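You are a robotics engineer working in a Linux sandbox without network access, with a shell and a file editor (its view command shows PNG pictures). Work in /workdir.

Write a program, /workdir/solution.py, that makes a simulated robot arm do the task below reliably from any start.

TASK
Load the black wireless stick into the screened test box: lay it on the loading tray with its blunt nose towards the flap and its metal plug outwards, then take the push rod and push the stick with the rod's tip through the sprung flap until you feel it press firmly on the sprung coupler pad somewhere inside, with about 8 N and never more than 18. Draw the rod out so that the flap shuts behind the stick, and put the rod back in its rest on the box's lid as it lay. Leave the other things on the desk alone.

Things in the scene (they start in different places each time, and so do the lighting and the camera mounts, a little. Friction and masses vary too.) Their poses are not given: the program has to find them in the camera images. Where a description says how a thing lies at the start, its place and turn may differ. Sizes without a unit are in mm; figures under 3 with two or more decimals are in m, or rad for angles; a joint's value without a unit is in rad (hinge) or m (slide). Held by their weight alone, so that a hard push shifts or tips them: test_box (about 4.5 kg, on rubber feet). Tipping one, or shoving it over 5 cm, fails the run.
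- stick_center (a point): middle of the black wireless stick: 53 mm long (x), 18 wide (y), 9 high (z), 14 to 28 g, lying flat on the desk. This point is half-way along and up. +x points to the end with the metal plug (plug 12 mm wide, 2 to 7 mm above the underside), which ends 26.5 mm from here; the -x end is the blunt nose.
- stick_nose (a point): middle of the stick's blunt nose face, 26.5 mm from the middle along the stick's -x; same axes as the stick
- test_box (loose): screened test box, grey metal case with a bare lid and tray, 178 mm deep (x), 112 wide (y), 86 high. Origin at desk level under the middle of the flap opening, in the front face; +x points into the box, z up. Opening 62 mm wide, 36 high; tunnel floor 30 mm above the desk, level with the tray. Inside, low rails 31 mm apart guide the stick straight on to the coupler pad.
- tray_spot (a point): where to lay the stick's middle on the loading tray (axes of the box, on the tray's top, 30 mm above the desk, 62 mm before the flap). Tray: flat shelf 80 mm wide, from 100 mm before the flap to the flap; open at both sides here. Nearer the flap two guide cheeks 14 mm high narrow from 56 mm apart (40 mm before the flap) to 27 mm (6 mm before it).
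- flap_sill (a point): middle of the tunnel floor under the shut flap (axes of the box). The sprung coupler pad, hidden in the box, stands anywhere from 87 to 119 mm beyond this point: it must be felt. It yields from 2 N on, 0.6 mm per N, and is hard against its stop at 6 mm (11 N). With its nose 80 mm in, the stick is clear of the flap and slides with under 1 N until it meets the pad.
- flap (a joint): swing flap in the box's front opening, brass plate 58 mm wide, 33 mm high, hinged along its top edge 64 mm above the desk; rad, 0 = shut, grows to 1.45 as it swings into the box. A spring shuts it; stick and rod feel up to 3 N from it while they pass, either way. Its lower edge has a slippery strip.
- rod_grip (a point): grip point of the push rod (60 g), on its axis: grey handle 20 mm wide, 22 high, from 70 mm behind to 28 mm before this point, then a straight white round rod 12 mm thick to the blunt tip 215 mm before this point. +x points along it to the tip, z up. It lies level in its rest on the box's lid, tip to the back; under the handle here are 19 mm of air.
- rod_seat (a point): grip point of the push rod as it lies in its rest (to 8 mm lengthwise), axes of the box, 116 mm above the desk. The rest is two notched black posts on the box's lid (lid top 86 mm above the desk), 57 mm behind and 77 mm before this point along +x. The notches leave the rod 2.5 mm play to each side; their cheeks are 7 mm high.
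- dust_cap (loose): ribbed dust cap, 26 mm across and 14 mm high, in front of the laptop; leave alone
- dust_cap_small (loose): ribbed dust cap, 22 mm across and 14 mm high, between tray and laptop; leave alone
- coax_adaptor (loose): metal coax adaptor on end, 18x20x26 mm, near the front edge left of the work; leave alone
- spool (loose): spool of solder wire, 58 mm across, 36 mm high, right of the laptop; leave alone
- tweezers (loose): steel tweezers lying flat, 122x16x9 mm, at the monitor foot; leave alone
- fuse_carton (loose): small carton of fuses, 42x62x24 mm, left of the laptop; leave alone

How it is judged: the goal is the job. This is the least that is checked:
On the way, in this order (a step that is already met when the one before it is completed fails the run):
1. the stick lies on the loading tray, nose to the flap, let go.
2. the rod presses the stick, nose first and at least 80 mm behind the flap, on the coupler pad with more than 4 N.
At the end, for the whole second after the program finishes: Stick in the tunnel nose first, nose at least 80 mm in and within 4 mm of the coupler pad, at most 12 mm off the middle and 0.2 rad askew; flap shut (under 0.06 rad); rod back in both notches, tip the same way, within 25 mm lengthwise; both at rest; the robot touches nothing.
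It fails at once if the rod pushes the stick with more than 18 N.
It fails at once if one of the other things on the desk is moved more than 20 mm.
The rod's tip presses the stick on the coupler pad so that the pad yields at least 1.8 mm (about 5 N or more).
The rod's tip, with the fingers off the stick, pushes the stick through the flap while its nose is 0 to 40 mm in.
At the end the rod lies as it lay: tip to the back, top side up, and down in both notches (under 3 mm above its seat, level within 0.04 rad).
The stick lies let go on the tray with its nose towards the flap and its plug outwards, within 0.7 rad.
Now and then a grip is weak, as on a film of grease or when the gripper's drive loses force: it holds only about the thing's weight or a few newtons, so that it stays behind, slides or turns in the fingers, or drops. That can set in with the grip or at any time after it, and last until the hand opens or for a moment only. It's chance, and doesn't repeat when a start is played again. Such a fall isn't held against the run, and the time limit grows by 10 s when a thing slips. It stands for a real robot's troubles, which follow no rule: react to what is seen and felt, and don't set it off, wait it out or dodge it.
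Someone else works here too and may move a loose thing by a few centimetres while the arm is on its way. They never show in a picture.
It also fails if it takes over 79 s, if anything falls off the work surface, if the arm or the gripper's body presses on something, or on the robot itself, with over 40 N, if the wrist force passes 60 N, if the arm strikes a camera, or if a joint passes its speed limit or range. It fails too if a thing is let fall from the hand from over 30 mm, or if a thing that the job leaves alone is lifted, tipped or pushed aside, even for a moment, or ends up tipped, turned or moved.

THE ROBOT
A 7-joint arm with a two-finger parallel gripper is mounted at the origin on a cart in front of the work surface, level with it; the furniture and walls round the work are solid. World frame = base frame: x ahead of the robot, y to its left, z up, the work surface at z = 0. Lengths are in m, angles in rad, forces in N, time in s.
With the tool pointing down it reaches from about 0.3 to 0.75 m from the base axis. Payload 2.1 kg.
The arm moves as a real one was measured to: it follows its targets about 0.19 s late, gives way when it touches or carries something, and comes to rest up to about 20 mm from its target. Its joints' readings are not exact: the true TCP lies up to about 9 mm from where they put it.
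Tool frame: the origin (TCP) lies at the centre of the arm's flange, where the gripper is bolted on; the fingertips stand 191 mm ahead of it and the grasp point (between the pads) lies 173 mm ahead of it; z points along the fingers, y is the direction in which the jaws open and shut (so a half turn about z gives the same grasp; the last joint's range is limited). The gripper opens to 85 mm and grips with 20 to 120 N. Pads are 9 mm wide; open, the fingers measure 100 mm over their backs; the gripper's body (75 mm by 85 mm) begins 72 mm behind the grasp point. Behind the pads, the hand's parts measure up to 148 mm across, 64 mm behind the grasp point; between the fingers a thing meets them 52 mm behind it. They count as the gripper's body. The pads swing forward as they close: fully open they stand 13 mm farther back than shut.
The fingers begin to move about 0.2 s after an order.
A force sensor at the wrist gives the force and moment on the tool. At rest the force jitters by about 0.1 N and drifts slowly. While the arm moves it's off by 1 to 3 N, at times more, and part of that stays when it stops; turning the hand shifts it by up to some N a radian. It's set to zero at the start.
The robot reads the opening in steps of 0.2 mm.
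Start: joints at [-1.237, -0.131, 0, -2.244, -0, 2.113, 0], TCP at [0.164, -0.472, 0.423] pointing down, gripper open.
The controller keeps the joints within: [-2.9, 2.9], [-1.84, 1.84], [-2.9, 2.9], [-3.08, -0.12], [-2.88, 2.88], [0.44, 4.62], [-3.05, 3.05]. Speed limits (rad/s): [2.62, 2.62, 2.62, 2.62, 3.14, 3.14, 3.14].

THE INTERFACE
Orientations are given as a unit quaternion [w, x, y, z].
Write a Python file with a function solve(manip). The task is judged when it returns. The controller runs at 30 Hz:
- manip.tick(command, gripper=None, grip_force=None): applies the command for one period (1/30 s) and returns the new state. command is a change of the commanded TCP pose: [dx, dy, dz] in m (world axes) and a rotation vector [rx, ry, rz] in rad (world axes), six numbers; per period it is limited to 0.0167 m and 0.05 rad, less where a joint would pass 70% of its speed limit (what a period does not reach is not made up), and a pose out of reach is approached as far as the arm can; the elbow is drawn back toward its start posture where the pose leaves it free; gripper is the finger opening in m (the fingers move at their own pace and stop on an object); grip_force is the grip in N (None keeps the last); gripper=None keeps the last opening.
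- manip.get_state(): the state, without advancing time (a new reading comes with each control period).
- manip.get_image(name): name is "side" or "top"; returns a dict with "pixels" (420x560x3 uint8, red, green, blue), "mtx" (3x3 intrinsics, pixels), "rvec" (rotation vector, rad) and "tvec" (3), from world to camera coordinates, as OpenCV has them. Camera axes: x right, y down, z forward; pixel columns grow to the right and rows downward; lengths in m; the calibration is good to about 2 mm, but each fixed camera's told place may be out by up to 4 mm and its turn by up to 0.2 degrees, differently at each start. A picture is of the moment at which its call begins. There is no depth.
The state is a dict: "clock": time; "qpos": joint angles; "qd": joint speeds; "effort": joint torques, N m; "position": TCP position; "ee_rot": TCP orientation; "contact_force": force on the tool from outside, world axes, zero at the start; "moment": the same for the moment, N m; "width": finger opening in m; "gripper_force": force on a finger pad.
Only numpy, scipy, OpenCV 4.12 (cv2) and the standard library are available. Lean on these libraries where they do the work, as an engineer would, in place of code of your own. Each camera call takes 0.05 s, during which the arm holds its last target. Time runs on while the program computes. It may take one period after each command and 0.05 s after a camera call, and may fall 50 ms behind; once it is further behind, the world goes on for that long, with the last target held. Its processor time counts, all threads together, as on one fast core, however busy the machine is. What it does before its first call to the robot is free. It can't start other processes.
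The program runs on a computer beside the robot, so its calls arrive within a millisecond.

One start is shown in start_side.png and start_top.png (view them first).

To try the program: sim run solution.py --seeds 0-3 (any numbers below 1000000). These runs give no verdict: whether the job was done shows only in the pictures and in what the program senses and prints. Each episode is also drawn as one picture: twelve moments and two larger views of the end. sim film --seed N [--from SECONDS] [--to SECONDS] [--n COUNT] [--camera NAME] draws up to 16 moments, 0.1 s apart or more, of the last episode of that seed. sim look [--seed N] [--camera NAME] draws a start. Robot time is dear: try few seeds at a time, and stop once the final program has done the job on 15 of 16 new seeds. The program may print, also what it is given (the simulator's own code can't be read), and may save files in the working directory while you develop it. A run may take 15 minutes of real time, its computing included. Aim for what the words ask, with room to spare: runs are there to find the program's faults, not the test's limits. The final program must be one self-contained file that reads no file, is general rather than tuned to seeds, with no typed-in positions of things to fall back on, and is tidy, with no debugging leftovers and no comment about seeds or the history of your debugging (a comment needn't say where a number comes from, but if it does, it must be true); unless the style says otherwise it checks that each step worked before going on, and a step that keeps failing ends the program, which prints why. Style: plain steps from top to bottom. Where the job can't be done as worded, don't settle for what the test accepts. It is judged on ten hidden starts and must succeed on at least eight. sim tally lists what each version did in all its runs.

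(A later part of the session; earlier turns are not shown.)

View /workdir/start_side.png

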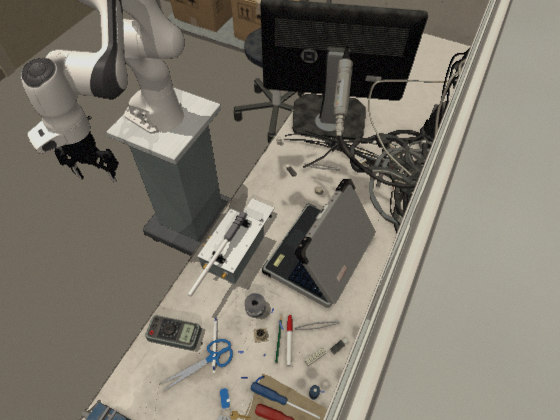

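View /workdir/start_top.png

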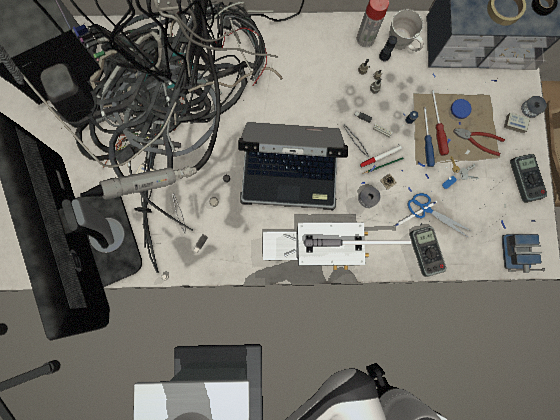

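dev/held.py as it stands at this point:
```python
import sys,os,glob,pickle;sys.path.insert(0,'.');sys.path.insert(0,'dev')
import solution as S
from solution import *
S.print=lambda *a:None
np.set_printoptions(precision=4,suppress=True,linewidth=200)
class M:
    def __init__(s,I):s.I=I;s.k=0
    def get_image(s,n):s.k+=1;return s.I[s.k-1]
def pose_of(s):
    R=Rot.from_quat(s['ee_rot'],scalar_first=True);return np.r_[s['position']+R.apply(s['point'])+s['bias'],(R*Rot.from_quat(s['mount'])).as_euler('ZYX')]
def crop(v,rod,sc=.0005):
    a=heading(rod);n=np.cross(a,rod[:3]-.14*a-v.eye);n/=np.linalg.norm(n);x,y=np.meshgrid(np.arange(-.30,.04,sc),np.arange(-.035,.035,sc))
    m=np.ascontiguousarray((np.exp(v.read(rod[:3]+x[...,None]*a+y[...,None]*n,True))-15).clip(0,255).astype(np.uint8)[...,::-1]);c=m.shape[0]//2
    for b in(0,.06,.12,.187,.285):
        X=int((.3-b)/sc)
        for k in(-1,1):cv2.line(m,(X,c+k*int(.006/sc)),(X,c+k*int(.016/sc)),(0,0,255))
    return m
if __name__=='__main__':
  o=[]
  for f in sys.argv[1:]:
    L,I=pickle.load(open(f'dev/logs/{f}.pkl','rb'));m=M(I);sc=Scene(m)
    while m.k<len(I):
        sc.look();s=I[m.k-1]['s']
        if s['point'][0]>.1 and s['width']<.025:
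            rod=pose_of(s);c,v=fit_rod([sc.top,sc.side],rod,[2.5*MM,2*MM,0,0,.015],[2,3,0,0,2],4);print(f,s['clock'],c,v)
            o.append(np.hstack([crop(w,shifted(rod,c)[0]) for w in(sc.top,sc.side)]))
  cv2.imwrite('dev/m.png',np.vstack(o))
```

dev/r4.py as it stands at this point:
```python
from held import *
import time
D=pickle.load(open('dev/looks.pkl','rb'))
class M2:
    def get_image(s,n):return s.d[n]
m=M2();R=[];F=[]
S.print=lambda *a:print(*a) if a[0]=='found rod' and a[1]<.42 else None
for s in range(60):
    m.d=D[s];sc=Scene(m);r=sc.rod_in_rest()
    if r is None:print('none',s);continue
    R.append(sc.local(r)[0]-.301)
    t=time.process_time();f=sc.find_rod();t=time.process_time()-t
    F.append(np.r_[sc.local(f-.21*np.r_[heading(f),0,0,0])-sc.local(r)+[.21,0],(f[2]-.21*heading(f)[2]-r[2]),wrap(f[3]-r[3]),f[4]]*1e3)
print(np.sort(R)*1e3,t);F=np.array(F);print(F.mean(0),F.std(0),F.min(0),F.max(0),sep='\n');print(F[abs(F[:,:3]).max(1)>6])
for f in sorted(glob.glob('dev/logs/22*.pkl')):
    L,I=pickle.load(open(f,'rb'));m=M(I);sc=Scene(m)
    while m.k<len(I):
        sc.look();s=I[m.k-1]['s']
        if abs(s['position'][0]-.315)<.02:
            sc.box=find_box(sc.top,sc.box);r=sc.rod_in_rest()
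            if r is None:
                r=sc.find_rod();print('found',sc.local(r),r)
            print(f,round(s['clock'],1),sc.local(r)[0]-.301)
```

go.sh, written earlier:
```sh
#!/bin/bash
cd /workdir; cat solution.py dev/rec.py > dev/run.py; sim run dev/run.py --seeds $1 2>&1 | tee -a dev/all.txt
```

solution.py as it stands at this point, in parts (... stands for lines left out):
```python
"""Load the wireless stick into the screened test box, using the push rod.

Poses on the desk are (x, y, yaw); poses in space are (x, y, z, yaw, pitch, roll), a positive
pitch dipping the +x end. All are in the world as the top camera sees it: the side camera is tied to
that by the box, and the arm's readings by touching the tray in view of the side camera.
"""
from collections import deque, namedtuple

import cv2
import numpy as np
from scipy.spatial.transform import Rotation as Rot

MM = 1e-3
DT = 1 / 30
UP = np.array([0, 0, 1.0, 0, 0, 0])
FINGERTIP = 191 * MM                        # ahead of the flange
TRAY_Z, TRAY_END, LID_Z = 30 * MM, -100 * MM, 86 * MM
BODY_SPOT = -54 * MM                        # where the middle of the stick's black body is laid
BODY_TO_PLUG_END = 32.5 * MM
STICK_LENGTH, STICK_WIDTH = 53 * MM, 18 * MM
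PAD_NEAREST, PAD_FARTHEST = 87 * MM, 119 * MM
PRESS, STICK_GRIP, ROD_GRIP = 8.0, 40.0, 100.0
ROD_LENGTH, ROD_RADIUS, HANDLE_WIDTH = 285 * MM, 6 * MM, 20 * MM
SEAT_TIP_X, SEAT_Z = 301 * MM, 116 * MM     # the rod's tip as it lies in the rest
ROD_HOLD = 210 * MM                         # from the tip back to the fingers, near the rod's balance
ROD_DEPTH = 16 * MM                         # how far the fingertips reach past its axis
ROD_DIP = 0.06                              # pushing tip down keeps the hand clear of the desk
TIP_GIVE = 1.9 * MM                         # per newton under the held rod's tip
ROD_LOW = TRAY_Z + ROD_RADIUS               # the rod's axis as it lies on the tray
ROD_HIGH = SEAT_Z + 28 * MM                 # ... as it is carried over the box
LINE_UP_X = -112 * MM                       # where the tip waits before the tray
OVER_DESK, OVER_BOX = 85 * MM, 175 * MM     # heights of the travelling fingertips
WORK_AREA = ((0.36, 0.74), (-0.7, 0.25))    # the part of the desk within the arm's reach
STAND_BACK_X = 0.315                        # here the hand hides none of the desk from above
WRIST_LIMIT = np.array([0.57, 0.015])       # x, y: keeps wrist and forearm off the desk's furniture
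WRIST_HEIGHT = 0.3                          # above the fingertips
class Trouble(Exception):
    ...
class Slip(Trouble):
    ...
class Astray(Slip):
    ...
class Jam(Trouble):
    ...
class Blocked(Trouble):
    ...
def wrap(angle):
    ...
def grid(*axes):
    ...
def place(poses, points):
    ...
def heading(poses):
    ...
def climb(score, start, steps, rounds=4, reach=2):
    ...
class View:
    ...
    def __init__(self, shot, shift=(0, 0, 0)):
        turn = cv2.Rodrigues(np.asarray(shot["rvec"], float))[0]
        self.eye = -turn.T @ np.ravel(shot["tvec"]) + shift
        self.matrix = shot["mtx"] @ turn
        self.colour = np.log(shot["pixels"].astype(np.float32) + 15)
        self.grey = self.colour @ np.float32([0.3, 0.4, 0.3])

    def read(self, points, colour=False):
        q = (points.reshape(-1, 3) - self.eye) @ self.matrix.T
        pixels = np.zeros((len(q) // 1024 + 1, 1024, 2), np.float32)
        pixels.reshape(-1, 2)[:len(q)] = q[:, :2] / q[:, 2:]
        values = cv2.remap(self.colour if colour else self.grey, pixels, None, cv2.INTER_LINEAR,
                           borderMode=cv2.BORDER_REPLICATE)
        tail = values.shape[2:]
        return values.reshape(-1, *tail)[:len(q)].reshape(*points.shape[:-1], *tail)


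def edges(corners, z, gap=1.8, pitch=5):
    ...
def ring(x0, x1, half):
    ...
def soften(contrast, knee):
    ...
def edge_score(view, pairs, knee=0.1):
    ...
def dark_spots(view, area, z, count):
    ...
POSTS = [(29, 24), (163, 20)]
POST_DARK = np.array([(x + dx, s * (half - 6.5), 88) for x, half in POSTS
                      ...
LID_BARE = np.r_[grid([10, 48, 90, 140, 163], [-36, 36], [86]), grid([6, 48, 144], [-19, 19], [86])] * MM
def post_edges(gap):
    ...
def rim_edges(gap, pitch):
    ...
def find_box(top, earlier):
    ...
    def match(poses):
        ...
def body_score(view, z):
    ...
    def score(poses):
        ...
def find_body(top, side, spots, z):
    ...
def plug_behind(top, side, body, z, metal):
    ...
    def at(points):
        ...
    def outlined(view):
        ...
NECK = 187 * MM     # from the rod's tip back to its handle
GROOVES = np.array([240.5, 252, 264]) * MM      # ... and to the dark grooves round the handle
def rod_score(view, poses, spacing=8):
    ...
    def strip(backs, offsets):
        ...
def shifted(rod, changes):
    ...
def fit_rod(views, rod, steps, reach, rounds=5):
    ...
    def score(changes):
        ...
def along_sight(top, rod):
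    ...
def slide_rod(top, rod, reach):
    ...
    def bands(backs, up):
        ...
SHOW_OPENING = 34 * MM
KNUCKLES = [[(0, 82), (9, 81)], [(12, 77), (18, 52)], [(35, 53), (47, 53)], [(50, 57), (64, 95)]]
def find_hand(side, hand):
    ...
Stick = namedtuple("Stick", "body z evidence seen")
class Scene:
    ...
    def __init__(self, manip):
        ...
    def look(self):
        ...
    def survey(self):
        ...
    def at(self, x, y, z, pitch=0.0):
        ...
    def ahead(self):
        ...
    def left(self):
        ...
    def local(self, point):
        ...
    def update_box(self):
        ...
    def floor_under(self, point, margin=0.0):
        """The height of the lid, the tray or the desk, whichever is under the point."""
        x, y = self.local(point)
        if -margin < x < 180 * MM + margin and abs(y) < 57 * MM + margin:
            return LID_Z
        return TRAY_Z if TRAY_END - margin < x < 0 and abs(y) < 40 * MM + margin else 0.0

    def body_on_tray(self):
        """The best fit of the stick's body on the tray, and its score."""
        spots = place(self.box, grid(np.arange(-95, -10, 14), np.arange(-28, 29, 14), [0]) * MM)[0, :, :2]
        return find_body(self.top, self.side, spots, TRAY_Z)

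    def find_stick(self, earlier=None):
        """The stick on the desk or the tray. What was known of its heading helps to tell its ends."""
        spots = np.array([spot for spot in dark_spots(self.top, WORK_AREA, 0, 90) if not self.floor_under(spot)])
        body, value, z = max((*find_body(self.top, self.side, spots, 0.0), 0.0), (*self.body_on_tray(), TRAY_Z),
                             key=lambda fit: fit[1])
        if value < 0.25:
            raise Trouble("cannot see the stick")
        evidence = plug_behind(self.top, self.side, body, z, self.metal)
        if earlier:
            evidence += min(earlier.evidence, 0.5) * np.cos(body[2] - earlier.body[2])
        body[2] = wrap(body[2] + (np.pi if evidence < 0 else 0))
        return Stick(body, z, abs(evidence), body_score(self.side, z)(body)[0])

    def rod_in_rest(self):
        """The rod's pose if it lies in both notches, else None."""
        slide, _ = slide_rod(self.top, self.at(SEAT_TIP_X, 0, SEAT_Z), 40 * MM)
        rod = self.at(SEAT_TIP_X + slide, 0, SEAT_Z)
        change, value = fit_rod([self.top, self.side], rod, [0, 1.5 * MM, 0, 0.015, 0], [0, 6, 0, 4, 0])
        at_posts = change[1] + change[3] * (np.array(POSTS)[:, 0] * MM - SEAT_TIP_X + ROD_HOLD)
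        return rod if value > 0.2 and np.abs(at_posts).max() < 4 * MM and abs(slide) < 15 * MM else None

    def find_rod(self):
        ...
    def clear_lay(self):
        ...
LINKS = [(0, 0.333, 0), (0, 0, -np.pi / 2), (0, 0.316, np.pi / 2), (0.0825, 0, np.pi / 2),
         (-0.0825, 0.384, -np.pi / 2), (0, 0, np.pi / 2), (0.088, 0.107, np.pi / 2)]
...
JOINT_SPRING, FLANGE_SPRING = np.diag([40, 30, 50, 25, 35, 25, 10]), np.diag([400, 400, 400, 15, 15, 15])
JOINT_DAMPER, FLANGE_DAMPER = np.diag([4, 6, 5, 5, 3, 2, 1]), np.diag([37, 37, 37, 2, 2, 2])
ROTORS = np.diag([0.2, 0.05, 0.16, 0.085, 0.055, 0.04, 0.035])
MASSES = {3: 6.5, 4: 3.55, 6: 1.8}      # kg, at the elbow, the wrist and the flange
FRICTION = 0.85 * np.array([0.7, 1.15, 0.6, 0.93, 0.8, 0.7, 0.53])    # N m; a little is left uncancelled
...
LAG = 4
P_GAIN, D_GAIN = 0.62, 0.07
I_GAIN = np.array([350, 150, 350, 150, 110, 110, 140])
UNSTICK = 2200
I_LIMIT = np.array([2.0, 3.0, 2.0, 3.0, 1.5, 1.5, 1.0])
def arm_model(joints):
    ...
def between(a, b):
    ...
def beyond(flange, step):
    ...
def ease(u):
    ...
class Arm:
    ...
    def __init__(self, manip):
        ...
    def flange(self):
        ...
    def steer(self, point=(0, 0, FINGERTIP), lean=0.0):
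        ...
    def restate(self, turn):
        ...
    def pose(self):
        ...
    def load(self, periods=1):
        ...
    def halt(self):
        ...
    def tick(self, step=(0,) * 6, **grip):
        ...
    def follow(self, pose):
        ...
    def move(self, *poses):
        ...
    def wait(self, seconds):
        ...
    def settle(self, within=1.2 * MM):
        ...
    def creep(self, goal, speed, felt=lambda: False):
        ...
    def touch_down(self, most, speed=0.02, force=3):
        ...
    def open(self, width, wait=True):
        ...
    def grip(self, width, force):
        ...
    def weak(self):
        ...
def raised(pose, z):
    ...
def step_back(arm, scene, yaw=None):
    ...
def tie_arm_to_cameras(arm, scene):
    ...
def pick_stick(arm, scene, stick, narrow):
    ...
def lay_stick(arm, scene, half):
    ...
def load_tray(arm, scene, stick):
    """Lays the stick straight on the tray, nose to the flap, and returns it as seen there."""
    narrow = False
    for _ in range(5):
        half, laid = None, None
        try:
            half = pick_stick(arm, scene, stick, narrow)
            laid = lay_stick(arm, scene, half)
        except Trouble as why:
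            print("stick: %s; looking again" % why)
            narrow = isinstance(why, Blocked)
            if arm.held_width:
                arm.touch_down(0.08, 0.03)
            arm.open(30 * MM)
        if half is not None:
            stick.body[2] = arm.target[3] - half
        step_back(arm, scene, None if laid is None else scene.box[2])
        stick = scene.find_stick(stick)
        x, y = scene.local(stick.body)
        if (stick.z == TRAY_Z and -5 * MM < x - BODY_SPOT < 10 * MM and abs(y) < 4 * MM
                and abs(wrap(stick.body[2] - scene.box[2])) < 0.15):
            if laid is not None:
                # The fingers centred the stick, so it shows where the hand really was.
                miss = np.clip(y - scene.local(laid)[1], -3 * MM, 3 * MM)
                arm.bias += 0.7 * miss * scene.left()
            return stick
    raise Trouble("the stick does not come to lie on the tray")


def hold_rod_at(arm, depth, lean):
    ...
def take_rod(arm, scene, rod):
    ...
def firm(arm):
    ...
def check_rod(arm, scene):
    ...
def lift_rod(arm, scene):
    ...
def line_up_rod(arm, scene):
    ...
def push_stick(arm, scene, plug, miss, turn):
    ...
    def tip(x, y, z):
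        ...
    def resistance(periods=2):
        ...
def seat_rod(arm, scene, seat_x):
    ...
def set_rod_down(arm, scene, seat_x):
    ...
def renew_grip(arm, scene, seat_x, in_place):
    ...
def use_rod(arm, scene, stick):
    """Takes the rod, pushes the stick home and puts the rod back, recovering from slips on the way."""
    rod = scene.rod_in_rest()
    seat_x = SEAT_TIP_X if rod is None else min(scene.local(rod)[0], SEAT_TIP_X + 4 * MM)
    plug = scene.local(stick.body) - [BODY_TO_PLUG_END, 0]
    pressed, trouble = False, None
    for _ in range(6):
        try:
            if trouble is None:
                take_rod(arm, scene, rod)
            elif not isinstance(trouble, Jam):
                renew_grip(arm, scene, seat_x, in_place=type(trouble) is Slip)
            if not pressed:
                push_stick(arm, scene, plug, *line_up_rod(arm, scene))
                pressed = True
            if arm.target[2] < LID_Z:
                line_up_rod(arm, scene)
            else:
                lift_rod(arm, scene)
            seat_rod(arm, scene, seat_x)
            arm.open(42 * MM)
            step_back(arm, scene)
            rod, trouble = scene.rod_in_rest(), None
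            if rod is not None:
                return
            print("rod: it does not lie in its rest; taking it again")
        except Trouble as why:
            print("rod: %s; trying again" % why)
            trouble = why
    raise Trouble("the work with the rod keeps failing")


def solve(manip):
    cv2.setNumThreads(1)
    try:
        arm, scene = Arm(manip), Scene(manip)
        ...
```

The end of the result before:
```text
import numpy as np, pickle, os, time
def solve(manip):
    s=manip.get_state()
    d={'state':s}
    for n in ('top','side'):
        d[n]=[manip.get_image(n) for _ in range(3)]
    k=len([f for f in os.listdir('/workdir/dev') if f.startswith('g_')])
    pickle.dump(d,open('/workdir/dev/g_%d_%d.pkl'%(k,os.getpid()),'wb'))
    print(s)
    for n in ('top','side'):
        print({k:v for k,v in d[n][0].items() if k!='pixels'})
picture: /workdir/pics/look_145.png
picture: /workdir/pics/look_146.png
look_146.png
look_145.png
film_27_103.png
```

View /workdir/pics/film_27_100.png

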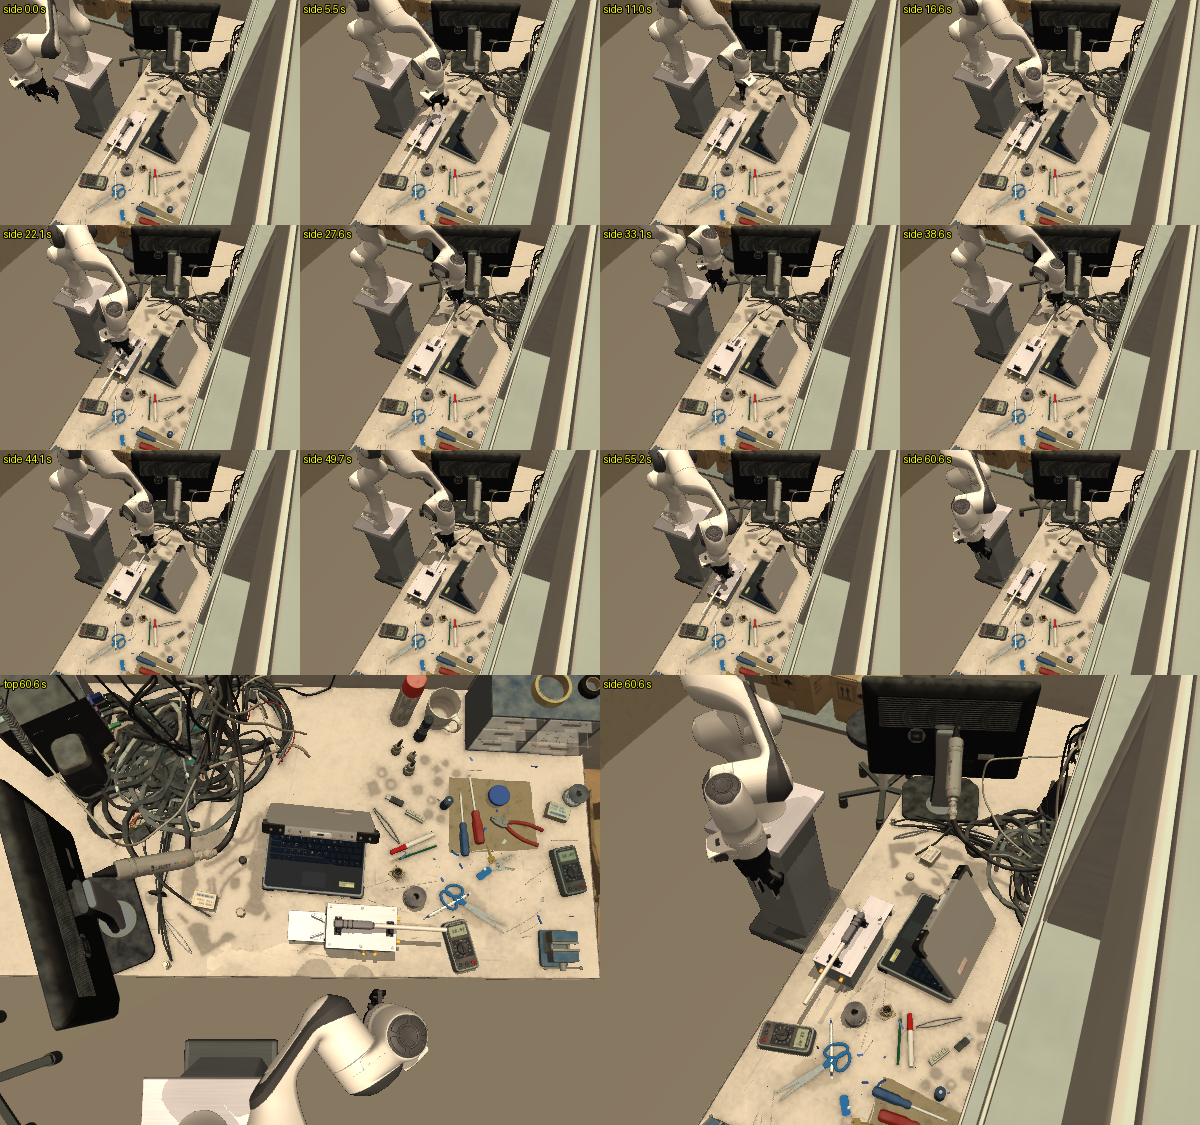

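```bash
cd /workdir && dev/go.sh 101 | tail -5; python3 - <<'E'
import sys;sys.path.insert(0,'dev')
from held import *
f=sorted(glob.glob('dev/logs/*.pkl'),key=os.path.getmtime)[-1];L,I=pickle.load(open(f,'rb'));sc=Scene(M(I));print(f,sc.box)
spots = np.array([spot for spot in dark_spots(sc.top, WORK_AREA, 0, 90) if not sc.floor_under(spot)])
print(find_body(sc.top,sc.side,spots,0.))
cv2.imwrite('dev/m.png',np.hstack([cv2.resize(I[0]['pixels'][150:310,120:400,::-1],None,fx=4,fy=4,interpolation=cv2.INTER_CUBIC),cv2.resize(I[1]['pixels'][120:280,200:360,::-1],None,fx=4,fy=4,interpolation=cv2.INTER_CUBIC)]))
E
```

View /workdir/dev/m.png

```text
  peaks (forces smoothed over 0.04 s; joint_speed as a share of its limit): {'wrist_N': 0.05, 'joint_speed': 0.0}
  printed:
    0.0 stopped: cannot see the stick
    /workdir/dev/logs/222403740.pkl
1 run
dev/logs/222403740.pkl [ 0.529  -0.3474 -1.5018]
(array([ 0.6419, -0.6716,  1.47  ]), np.float32(0.13606614))
```

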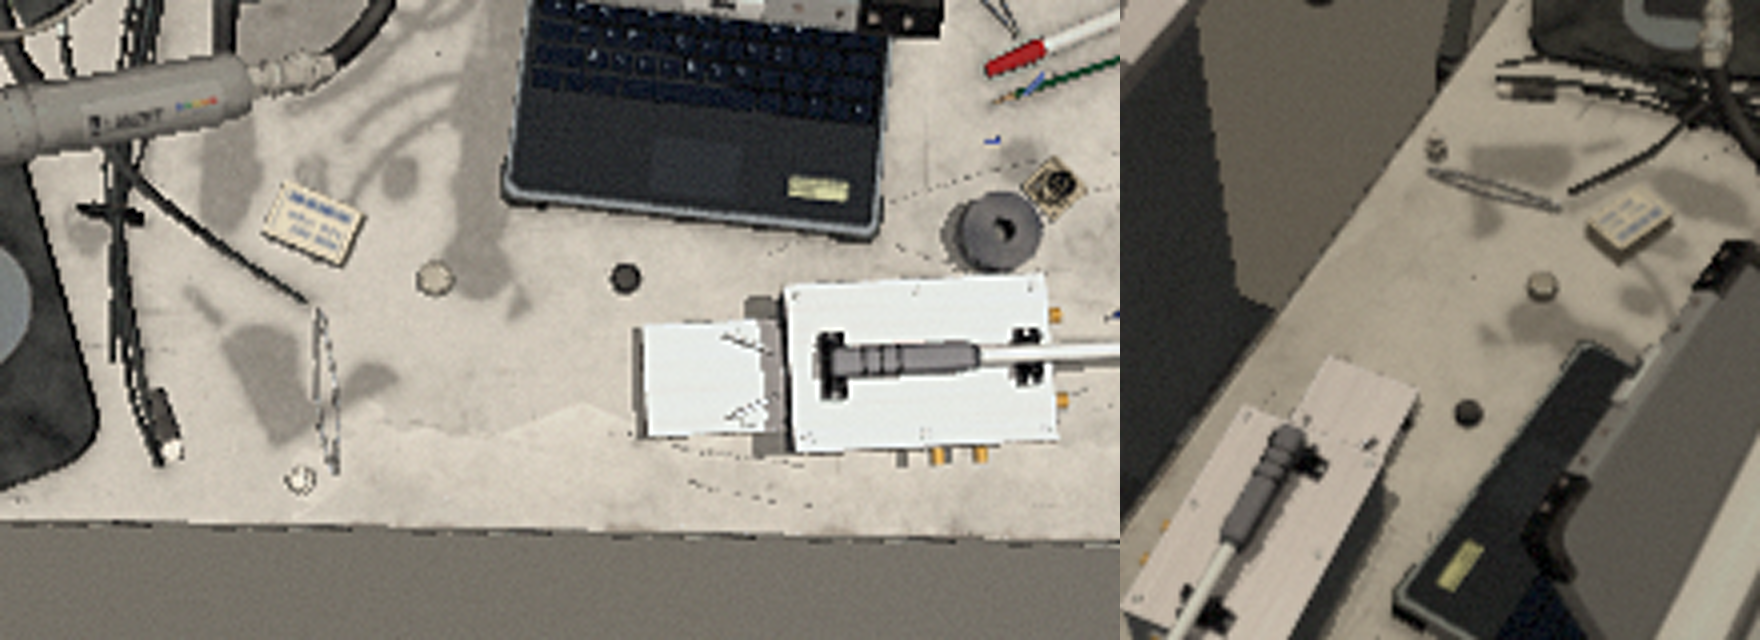

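```bash
cd /workdir && ls dev/looks | head -4; grep -l "looks.pkl','wb'" dev/*.py; cat $(grep -l "looks.pkl','wb'" dev/*.py); python3 - <<'E'
import sys;sys.path.insert(0,'dev')
from held import *
L,I=pickle.load(open('dev/logs/222403740.pkl','rb'));sc=Scene(M(I))
i=I[0];d=np.linalg.solve(sc.top.matrix,[120+163/4-.4,150+413/4-.4,1]);p=sc.top.eye+d*(.006-sc.top.eye[2])/d[2];print(p)
spots = np.array([spot for spot in dark_spots(sc.top, WORK_AREA, 0, 90) if not sc.floor_under(spot)])
k=np.linalg.norm(spots-p[:2],axis=1);print(np.argsort(k)[:3],np.sort(k)[:3])
b,v=find_body(sc.top,sc.side,p[None,:2],0.);print(b,v,body_score(sc.top,0)(b),body_score(sc.side,0)(b),plug_behind(sc.top,sc.side,b,0,sc.metal))
x,y=np.meshgrid(np.arange(-.06,.06,.0002),np.arange(.04,-.04,-.0002));P=place(b,np.c_[x.ravel(),y.ravel(),0*x.ravel()+.006])[0].reshape(*x.shape,3)
o=[np.ascontiguousarray(((np.exp(w.read(P,True))-15)*1.3).clip(0,255).astype(np.uint8)[...,::-1]) for w in(sc.top,sc.side)]
for m in o:cv2.rectangle(m,(300-102,200-45),(300+102,200+45),(0,0,255))
cv2.imwrite('dev/m.png',np.hstack(o))
E
```

View /workdir/dev/m.png

```text
0_side.png
0_top.png
10_side.png
10_top.png
dev/cal.py
import sys;sys.path.insert(0,'dev')
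from v import *
d=pickle.load(open(sorted(glob.glob('dev/g_*'))[0],'rb'));sift=cv2.SIFT_create(contrastThreshold=.01);out={}
for n in('top','side'):
    c=d[n][0];R=cv2.Rodrigues(c['rvec'])[0];C=-R.T@c['tvec']
    def feat(im):
        g=cv2.resize(cv2.cvtColor(im,cv2.COLOR_RGB2GRAY),None,fx=2,fy=2,interpolation=cv2.INTER_CUBIC)
        k,de=sift.detectAndCompute(g,None);return (np.array([x.pt for x in k])-.5)/2,de
    u0,d0=feat(c['pixels']);ray=np.c_[u0,np.ones(len(u0))]@np.linalg.inv(c['mtx']).T@R;P=C+ray*(-(C[2]-.003)/ray[:,2:])
    ok=(P[:,0]>.43)&(P[:,0]<1.15)&(P[:,1]<.3)&(P[:,1]>-1)&~((P[:,0]<.9)&(P[:,1]<-.08)&(P[:,1]>-.45));P=P[ok];d0=d0[ok]
    for s in range(60):
        im=np.ascontiguousarray(cv2.imread(f'dev/looks/{s}_{n}.png')[...,::-1]);u,de=feat(im)
        m=[a for a,b in cv2.BFMatcher().knnMatch(d0,de,2) if a.distance<.75*b.distance]
        PP=P[[a.queryIdx for a in m]];uu=u[[a.trainIdx for a in m]]
        H,inl=cv2.findHomography(PP[:,:2]*400,uu,cv2.RANSAC,1.5);inl=inl.ravel()>0;PP=PP[inl];uu=uu[inl];inl=uu
        from scipy.optimize import least_squares
        def f(x):
            Rr=cv2.Rodrigues(x[:3])[0];return np.r_[(proj(dict(mtx=c['mtx'],rvec=x[:3],tvec=-Rr@x[3:]),PP)-uu).ravel(),(x[3:]-C)/.02]
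        x=least_squares(f,np.r_[c['rvec'],C]).x;rv=x[:3].copy();tv=-cv2.Rodrigues(rv)[0]@x[3:]
        out.setdefault(s,{})[n]=dict(pixels=im,mtx=c['mtx'],rvec=rv.ravel(),tvec=tv.ravel())
        if s<6:print(n,s,len(inl),(-cv2.Rodrigues(rv)[0].T@tv).ravel())
pickle.dump(out,open('dev/looks.pkl','wb'))
o=[rect(out[s]['top'],out[s]['top']['pixels'][...,::-1].copy(),0,.40,.70,-.62,.2,.002) for s in range(60)]
o=[x[:150,:410] for x in o]
cv2.imwrite('dev/m.png',np.vstack([np.hstack(o[i:i+5]) for i in range(0,60,5)]))
[0.4927 0.0965 0.006 ]
[19  9 12] [0.0132 0.0211 0.0455]
[0.4883 0.1064 0.5775] 0.17094551 [-0.2872] [0.1174] 0.2232109
```

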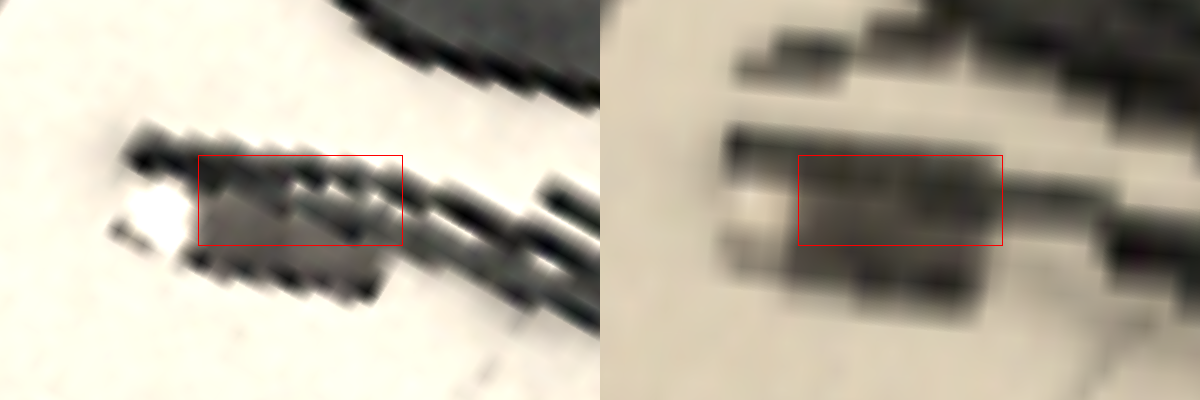

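```bash
cd /workdir && time (for s in $(seq 200 319); do for c in top side; do p=$(sim look --seed $s --camera $c | sed 's/picture: //'); mv $p dev/looks/${s}_$c.png || break 2; done; done); sed -e 's/for s in range(60):/for s in range(200,320):/' -e "s#dev/looks.pkl#dev/looks2.pkl#" -e '/^o=/d' -e '/^cv2.imwrite/d' dev/cal.py > dev/cal2.py; python3 dev/cal2.py; cat > dev/p6.py <<'E'
from held import *
D=pickle.load(open('dev/looks2.pkl','rb'))
L,I=pickle.load(open('dev/logs/222403740.pkl','rb'));D[101]=dict(top=I[0],side=I[1])
class M2:
    def get_image(s,n):return s.d[n]
m=M2();o=[];V=[]
for s in sorted(D):
    m.d=D[s]
    try:
        sc=Scene(m)
        if sc.rod_in_rest() is None:print(s,'no rod')
        if sc.update_box():print(s,'moved')
        st=sc.find_stick()
    except Trouble as e:print(s,e);continue
    b=st.body;V.append((round(float(st.evidence),2),round(float(body_score(sc.top,0)(b)[0]),2),round(float(st.seen),2),s,*b[:2].round(3).tolist()))
    x,y=np.meshgrid(np.arange(-.06,.045,.0007),np.arange(.035,-.035,-.0007));P=place(b,np.c_[x.ravel(),y.ravel(),0*x.ravel()+.006])[0].reshape(*x.shape,3)
    im=np.ascontiguousarray(((np.exp(sc.top.read(P,True))-15)).clip(0,255).astype(np.uint8)[...,::-1]);cv2.putText(im,str(s),(2,12),0,.45,(0,0,255),1);o.append(im)
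print(sorted(V)[:8]);print(sorted(V,key=lambda v:v[1])[:8]);print(sorted(V,key=lambda v:v[2])[:8]);P=np.array(V)[:,4:];print(P.min(0),P.max(0))
while len(o)%11:o.append(0*o[0])
cv2.imwrite('dev/m.png',np.vstack([np.hstack(o[i:i+11]) for i in range(0,len(o),11)]))
E
python3 dev/p6.py
```

View /workdir/dev/m.png

```text
101 cannot see the stick
205 no rod
221 cannot see the stick
263 cannot see the stick
[(0.13, 0.53, 0.5, 307, 0.47, -0.021), (0.19, 0.44, 0.18, 205, 0.579, 0.041), (0.2, 0.51, 0.42, 226, 0.561, 0.029), (0.24, 0.57, 0.47, 296, 0.46, -0.209), (0.25, 0.6, 0.46, 247, 0.569, -0.062), (0.28, 0.55, 0.45, 300, 0.579, -0.149), (0.29, 0.47, 0.28, 283, 0.57, -0.121), (0.29, 0.55, 0.58, 267, 0.473, -0.19)]
[(0.51, 0.28, 0.34, 305, 0.582, 0.027), (0.65, 0.34, 0.26, 258, 0.535, 0.023), (0.5, 0.4, 0.52, 233, 0.496, -0.045), (0.38, 0.4, 0.46, 293, 0.57, 0.005), (0.49, 0.41, 0.28, 257, 0.481, -0.087), (0.44, 0.42, 0.13, 234, 0.502, 0.054), (0.19, 0.44, 0.18, 205, 0.579, 0.041), (0.42, 0.44, 0.27, 269, 0.59, 0.029)]
[(0.44, 0.42, 0.13, 234, 0.502, 0.054), (0.19, 0.44, 0.18, 205, 0.579, 0.041), (0.61, 0.51, 0.23, 265, 0.581, 0.005), (0.3, 0.58, 0.23, 309, 0.571, -0.005), (0.58, 0.51, 0.24, 237, 0.563, 0.001), (0.6, 0.49, 0.25, 256, 0.561, 0.023), (0.3, 0.48, 0.25, 319, 0.573, -0.002), (0.65, 0.34, 0.26, 258, 0.535, 0.023)]
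[ 0.446 -0.238] [0.649 0.084]

real	10m53.472s
user	0m9.503s
sys	0m2.530s
```

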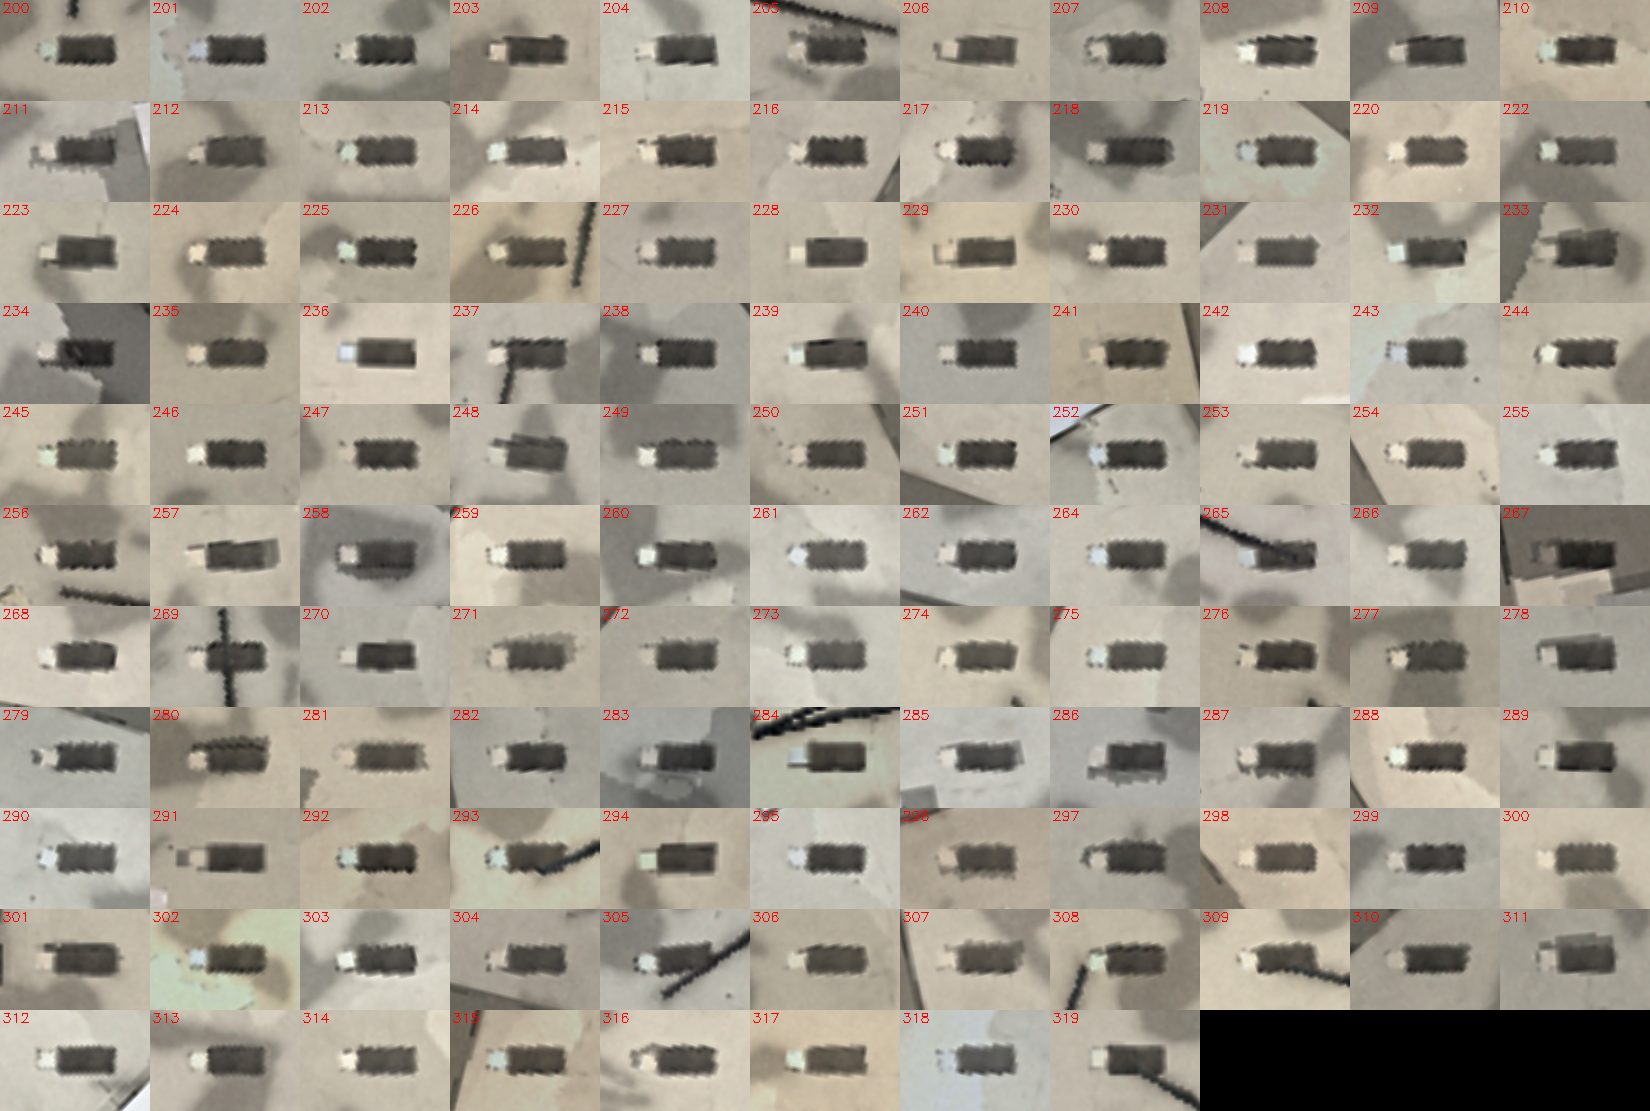

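```bash
cd /workdir && python3 - <<'E'
import sys;sys.path.insert(0,'dev')
from held import *
D=pickle.load(open('dev/looks2.pkl','rb'));o=[]
for s in(221,263,205):
    I=[D[s]['top'],D[s]['side']];sc=Scene(M(I));print(s,sc.box,sc.side_shift)
    sl=slide_rod(sc.top,sc.at(.301,0,.116),.04);r=sc.at(.301+sl[0],0,.116)
    print(sl,[fit_rod(v,r,[0, 1.5 * MM, 0, 0.015, 0], [0, 6, 0, 4, 0]) for v in([sc.top,sc.side],[sc.top],[sc.side])])
    o.append(np.hstack([cv2.resize(I[0]['pixels'][170:300,120:440,::-1],None,fx=3.5,fy=3.5,interpolation=cv2.INTER_CUBIC),cv2.resize(I[1]['pixels'][120:310,170:360,::-1],(455,455),interpolation=cv2.INTER_CUBIC)]))
cv2.imwrite('dev/m.png',np.vstack(o))
E
```

View /workdir/dev/m.png

```text
221 [ 0.513  -0.2521 -1.4868] [0.0032 0.     0.    ]
(np.float64(0.0065000000000000405), np.float32(0.16707464)) [(array([0.    , 0.0004, 0.    , 0.    , 0.    ]), np.float32(0.3340744)), (array([ 0.    ,  0.0008,  0.    , -0.0009,  0.    ]), np.float32(0.363029)), (array([ 0.    ,  0.0002,  0.    , -0.0019,  0.    ]), np.float32(0.31327882))]
263 [ 0.5033 -0.2492 -1.5066] [ 0.0039 -0.0015  0.    ]
(np.float64(-0.00499999999999997), np.float32(0.18857415)) [(array([ 0.    , -0.0005,  0.    ,  0.0047,  0.    ]), np.float32(0.3319565)), (array([ 0.    , -0.0007,  0.    ,  0.0037,  0.    ]), np.float32(0.3406242)), (array([0.    , 0.0005, 0.    , 0.0019, 0.    ]), np.float32(0.33649197))]
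205 [ 0.5321 -0.2424 -1.5931] [ 0.0034 -0.0013  0.    ]
(np.float64(-0.00549999999999997), np.float32(0.18362439)) [(array([ 0.    , -0.0011,  0.    ,  0.0047,  0.    ]), np.float32(0.15205282)), (array([ 0.    , -0.0008,  0.    ,  0.0037,  0.    ]), np.float32(0.17456573)), (array([ 0.    , -0.001 ,  0.    , -0.0225,  0.    ]), np.float32(0.14193998))]
```

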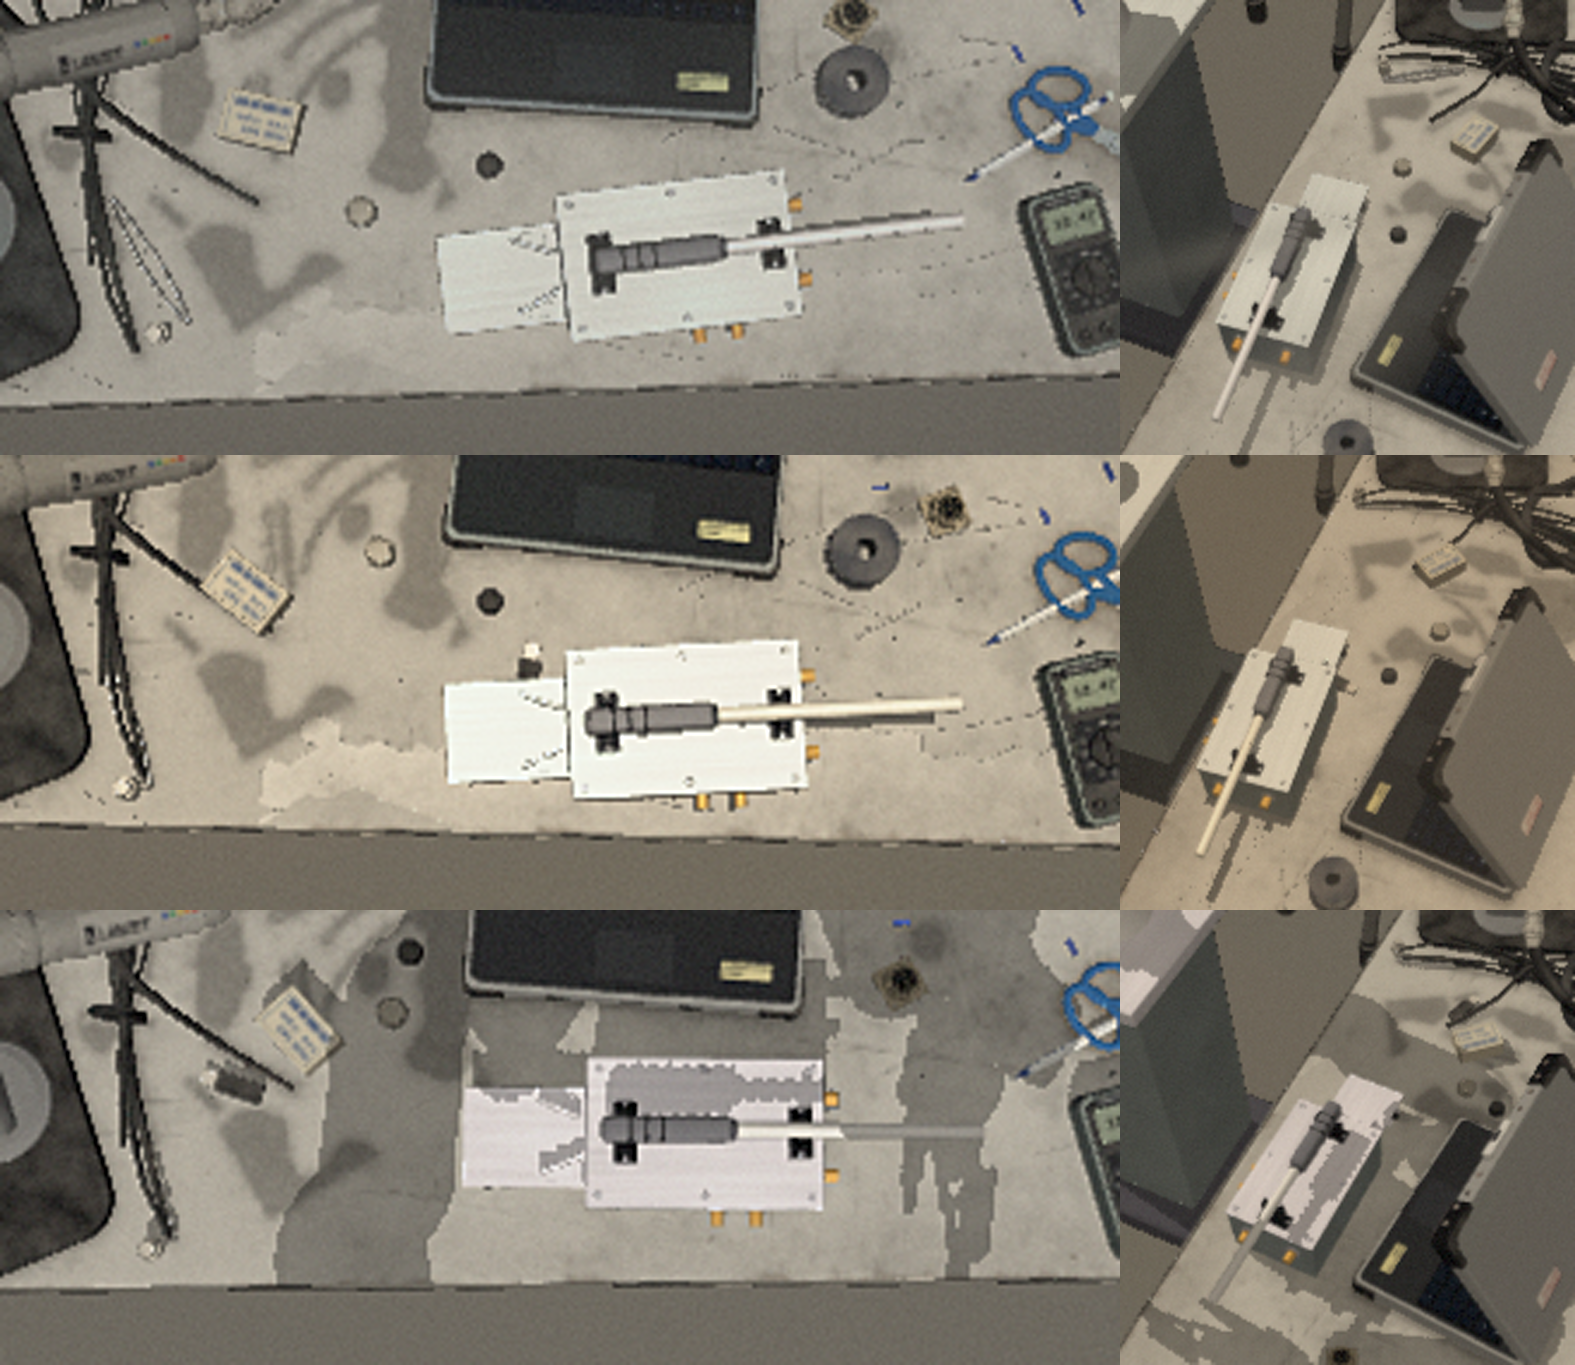

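```bash
cd /workdir && cat > dev/p7.py <<'E'
from held import *
import copy
D=pickle.load(open('dev/looks2.pkl','rb'));D.update(pickle.load(open('dev/looks.pkl','rb')))
L,I=pickle.load(open('dev/logs/222403740.pkl','rb'));D[101]=dict(top=I[0],side=I[1])
def closed(v,k):
    w=copy.copy(v);w.grey=cv2.morphologyEx(v.grey,cv2.MORPH_CLOSE,k);return w
R=[];Q=[]
for s in sorted(D):
    sc=Scene(M([D[s]['top'],D[s]['side']]))
    sl,mk=slide_rod(sc.top,sc.at(.301,0,.116),.04);Q.append(mk+fit_rod([sc.top,sc.side],sc.at(.301+sl,0,.116),[0, 1.5 * MM, 0, 0.015, 0], [0, 6, 0, 4, 0])[1])
    try:b=sc.find_stick().body
    except Trouble:b=np.array([.4885,.0985,.33]) if s==101 else None
    r=[s]
    for k in(np.ones((3,3),np.uint8),cv2.getStructuringElement(cv2.MORPH_ELLIPSE,(5,5))):
        t,sd=closed(sc.top,k),closed(sc.side,np.ones((3,3),np.uint8))
        spots=np.array([p for p in dark_spots(t,WORK_AREA,0,90) if not sc.floor_under(p)])
        near=np.linalg.norm(spots-b[:2],axis=1)<.04 if b is not None else np.zeros(len(spots),bool)
        f=find_body(t,sd,spots[~near],0.)[1]
        p,v=find_body(t,sd,spots[near],0.) if near.any() else (np.zeros(3),0)
        r+=[v,f,np.linalg.norm((p-b)[:2])*1e3 if b is not None else 0,wrap(2*(p-b)[2])/2 if b is not None else 0]
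    R.append(r)
R=np.array(R);print(np.sort(Q)[:5]);print(R[np.argsort(R[:,1])[:8]]);print(R.max(0));print(np.sort(R[:,2])[-10:],np.sort(R[:,6])[-10:])
E
python3 dev/p7.py
```

```text
[0.3357 0.4461 0.4468 0.4526 0.4576]
[[263.       0.       0.2103   0.       0.       0.       0.2279   0.       0.    ]
 [221.       0.       0.1341   0.       0.       0.       0.2403   0.       0.    ]
 [234.       0.3074   0.1996   0.375    0.04     0.2914   0.1439   0.      -0.    ]
 [101.       0.3698   0.1707   2.0039   0.0575   0.5093   0.1891   2.6369   0.1125]
 [205.       0.3931   0.1651   0.3536   0.0325   0.3777   0.1608   0.7603  -0.015 ]
 [258.       0.407    0.1879   0.625    0.0025   0.4139   0.2314   0.3536   0.025 ]
 [212.       0.4072   0.2658   0.3536   0.03     0.3761   0.2406   0.       0.0275]
 [ 34.       0.4154   0.2257   0.2795  -0.0325   0.3824   0.1734   0.       0.0275]]
[319.       0.6502   0.3347   2.0039   0.07     0.6393   0.345    2.6369   0.1225]
[0.313  0.3134 0.3145 0.315  0.3151 0.3161 0.3179 0.3194 0.3313 0.3347] [0.3099 0.311  0.3125 0.3155 0.3209 0.3228 0.3244 0.3285 0.3312 0.345 ]
```

```bash
cd /workdir && python3 - <<'E'
s=open('solution.py').read()
def rep(a,b):
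    global s
    assert s.count(a)==1,(s.count(a),a)
    s=s.replace(a,b)
rep('''from collections import deque, namedtuple
''','''from collections import deque, namedtuple
from copy import copy
''')
rep('''    def read(self, points, colour=False):''','''    def without_lines(self, pixels):
        """The same view with the dark lines wiped out that are thinner than this."""
        view, brush = copy(self), cv2.getStructuringElement(cv2.MORPH_ELLIPSE, (pixels, pixels))
        view.grey = cv2.morphologyEx(self.grey, cv2.MORPH_CLOSE, brush)
        return view

    def read(self, points, colour=False):''')
rep('''    def body_on_tray(self):''','''    def body_on_desk(self, top, side):
        """The best fit of the stick's body on the desk, and its score."""
        spots = np.array([spot for spot in dark_spots(top, WORK_AREA, 0, 90) if not self.floor_under(spot)])
        return find_body(top, side, spots, 0.0)

    def body_on_tray(self):''')
i=s.index('        spots = np.array([spot for spot in dark_spots(self.top');j=s.index('        evidence = plug_behind(')
s=s[:i]+'''        body, value, z = max((*self.body_on_desk(self.top, self.side), 0.0), (*self.body_on_tray(), TRAY_Z),
                             key=lambda fit: fit[1])
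        if value < 0.25:
            # A cable may run along it.
            (body, value), z = self.body_on_desk(self.top.without_lines(5), self.side.without_lines(3)), 0.0
            if value < 0.4:
                raise Trouble("cannot see the stick")
'''+s[j:]
rep("slide, _ = slide_rod(self.top, self.at","slide, marks = slide_rod(self.top, self.at")
rep("return rod if value > 0.2 and","return rod if value + marks > 0.28 and")
rep('''    pressed, trouble = False, None
''','''    pressed, seatings, trouble = False, 0, None
''')
rep('''            rod, trouble = scene.rod_in_rest(), None
            if rod is not None:
                return
            print("rod: it does not lie in its rest; taking it again")
        except Trouble as why:
            print("rod: %s; trying again" % why)
            trouble = why
''','''        except Trouble as why:
            print("rod: %s; trying again" % why)
            trouble = why
            continue
        rod, seatings, trouble = scene.rod_in_rest(), seatings + 1, None
        if rod is not None:
            return
        if seatings == 2:
            raise Trouble("the rod does not come to lie in its rest")
        print("rod: it does not lie in its rest; taking it again")
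''')
open('solution.py','w').write(s)
E
awk 'length>120{print FILENAME": "FNR": "length}' solution.py; python3 dev/p6.py; python3 dev/r4.py | grep -A30 "220412405.pkl 19" | cut -c1-100;  sim run solution.py --seeds 101 2>&1 | tee -a dev/final.txt
```

```text
221 cannot see the stick
263 cannot see the stick
[(0.13, 0.53, 0.5, 307, 0.47, -0.021), (0.19, 0.44, 0.18, 205, 0.579, 0.041), (0.2, 0.51, 0.42, 226, 0.561, 0.029), (0.24, 0.57, 0.47, 296, 0.46, -0.209), (0.25, 0.6, 0.46, 247, 0.569, -0.062), (0.28, 0.55, 0.45, 300, 0.579, -0.149), (0.29, 0.47, 0.28, 283, 0.57, -0.121), (0.29, 0.55, 0.58, 267, 0.473, -0.19)]
[(0.38, 0.02, 0.14, 101, 0.491, 0.099), (0.51, 0.28, 0.34, 305, 0.582, 0.027), (0.65, 0.34, 0.26, 258, 0.535, 0.023), (0.5, 0.4, 0.52, 233, 0.496, -0.045), (0.38, 0.4, 0.46, 293, 0.57, 0.005), (0.49, 0.41, 0.28, 257, 0.481, -0.087), (0.44, 0.42, 0.13, 234, 0.502, 0.054), (0.19, 0.44, 0.18, 205, 0.579, 0.041)]
[(0.44, 0.42, 0.13, 234, 0.502, 0.054), (0.38, 0.02, 0.14, 101, 0.491, 0.099), (0.19, 0.44, 0.18, 205, 0.579, 0.041), (0.61, 0.51, 0.23, 265, 0.581, 0.005), (0.3, 0.58, 0.23, 309, 0.571, -0.005), (0.58, 0.51, 0.24, 237, 0.563, 0.001), (0.6, 0.49, 0.25, 256, 0.561, 0.023), (0.3, 0.48, 0.25, 319, 0.573, -0.002)]
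[ 0.446 -0.238] [0.649 0.099]
dev/logs/220412405.pkl 19.4 -0.0014999999999999458
found [0.0563 0.0013] [ 0.5197 -0.3519  0.038  -1.6183  0.0037  0.    ]
dev/logs/220412405.pkl 72.4 -0.2447126560420021
dev/logs/220690577.pkl 16.5 -0.0019999999999998908
dev/logs/220690577.pkl 46.0 -0.0019999999999998908
dev/logs/220693151.pkl 19.6 -0.0014999999999999458
dev/logs/220693151.pkl 47.2 0.007000000000000117
dev/logs/220920220.pkl 9.8 -0.0015000000000000013
dev/logs/220920220.pkl 22.0 -0.0014999999999999458
dev/logs/220960114.pkl 20.8 0.003000000000000058
dev/logs/220960114.pkl 49.2 0.0035000000000000586
dev/logs/220960924.pkl 17.6 0.00599999999999995
dev/logs/220960924.pkl 44.9 0.0040000000000000036
dev/logs/220975733.pkl 9.5 0.007000000000000117
dev/logs/220975733.pkl 24.9 0.007000000000000062
dev/logs/220975733.pkl 53.5 0.0035000000000000586
dev/logs/221642654.pkl 16.7 -0.004999999999999949
dev/logs/221642654.pkl 54.4 -0.008499999999999952
dev/logs/221838209.pkl 8.7 -0.00649999999999995
dev/logs/221838209.pkl 17.0 -0.00649999999999995
dev/logs/221838209.pkl 27.8 -0.00649999999999995
found [-0.0622  0.0024] [ 0.4682 -0.186   0.035  -1.5323 -0.0634  0.    ]
dev/logs/221838209.pkl 48.1 -0.3631640103725865
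found [-0.0621  0.0037] [ 0.4697 -0.186   0.0437 -1.5235 -0.0991  0.    ]
dev/logs/221838209.pkl 53.0 -0.36305262474753996
found [-0.062   0.0036] [ 0.4696 -0.1861  0.0436 -1.5245 -0.0987  0.    ]
dev/logs/221838209.pkl 59.9 -0.3629729364597261
found [-0.0626  0.0042] [ 0.47   -0.1854  0.0461 -1.5216 -0.1152  0.    ]
dev/logs/221838209.pkl 66.8 -0.3636345194895589
found [-0.062   0.0037] [ 0.4697 -0.186   0.0431 -1.5227 -0.0981  0.    ]
dev/logs/221838209.pkl 73.6 -0.36297219799563096
seed 101: ran (47.98 s, 0.07 s of it while the program computed)
  peaks (forces smoothed over 0.04 s; joint_speed as a share of its limit): {'wrist_N': 10.95, 'joint_speed': 0.48}
  printed:
    the stick presses on the pad with 7.7 N, its nose 100 mm in
    done
seed 101 drawn, picture: /workdir/pics/film_29_101.png
1 run
```

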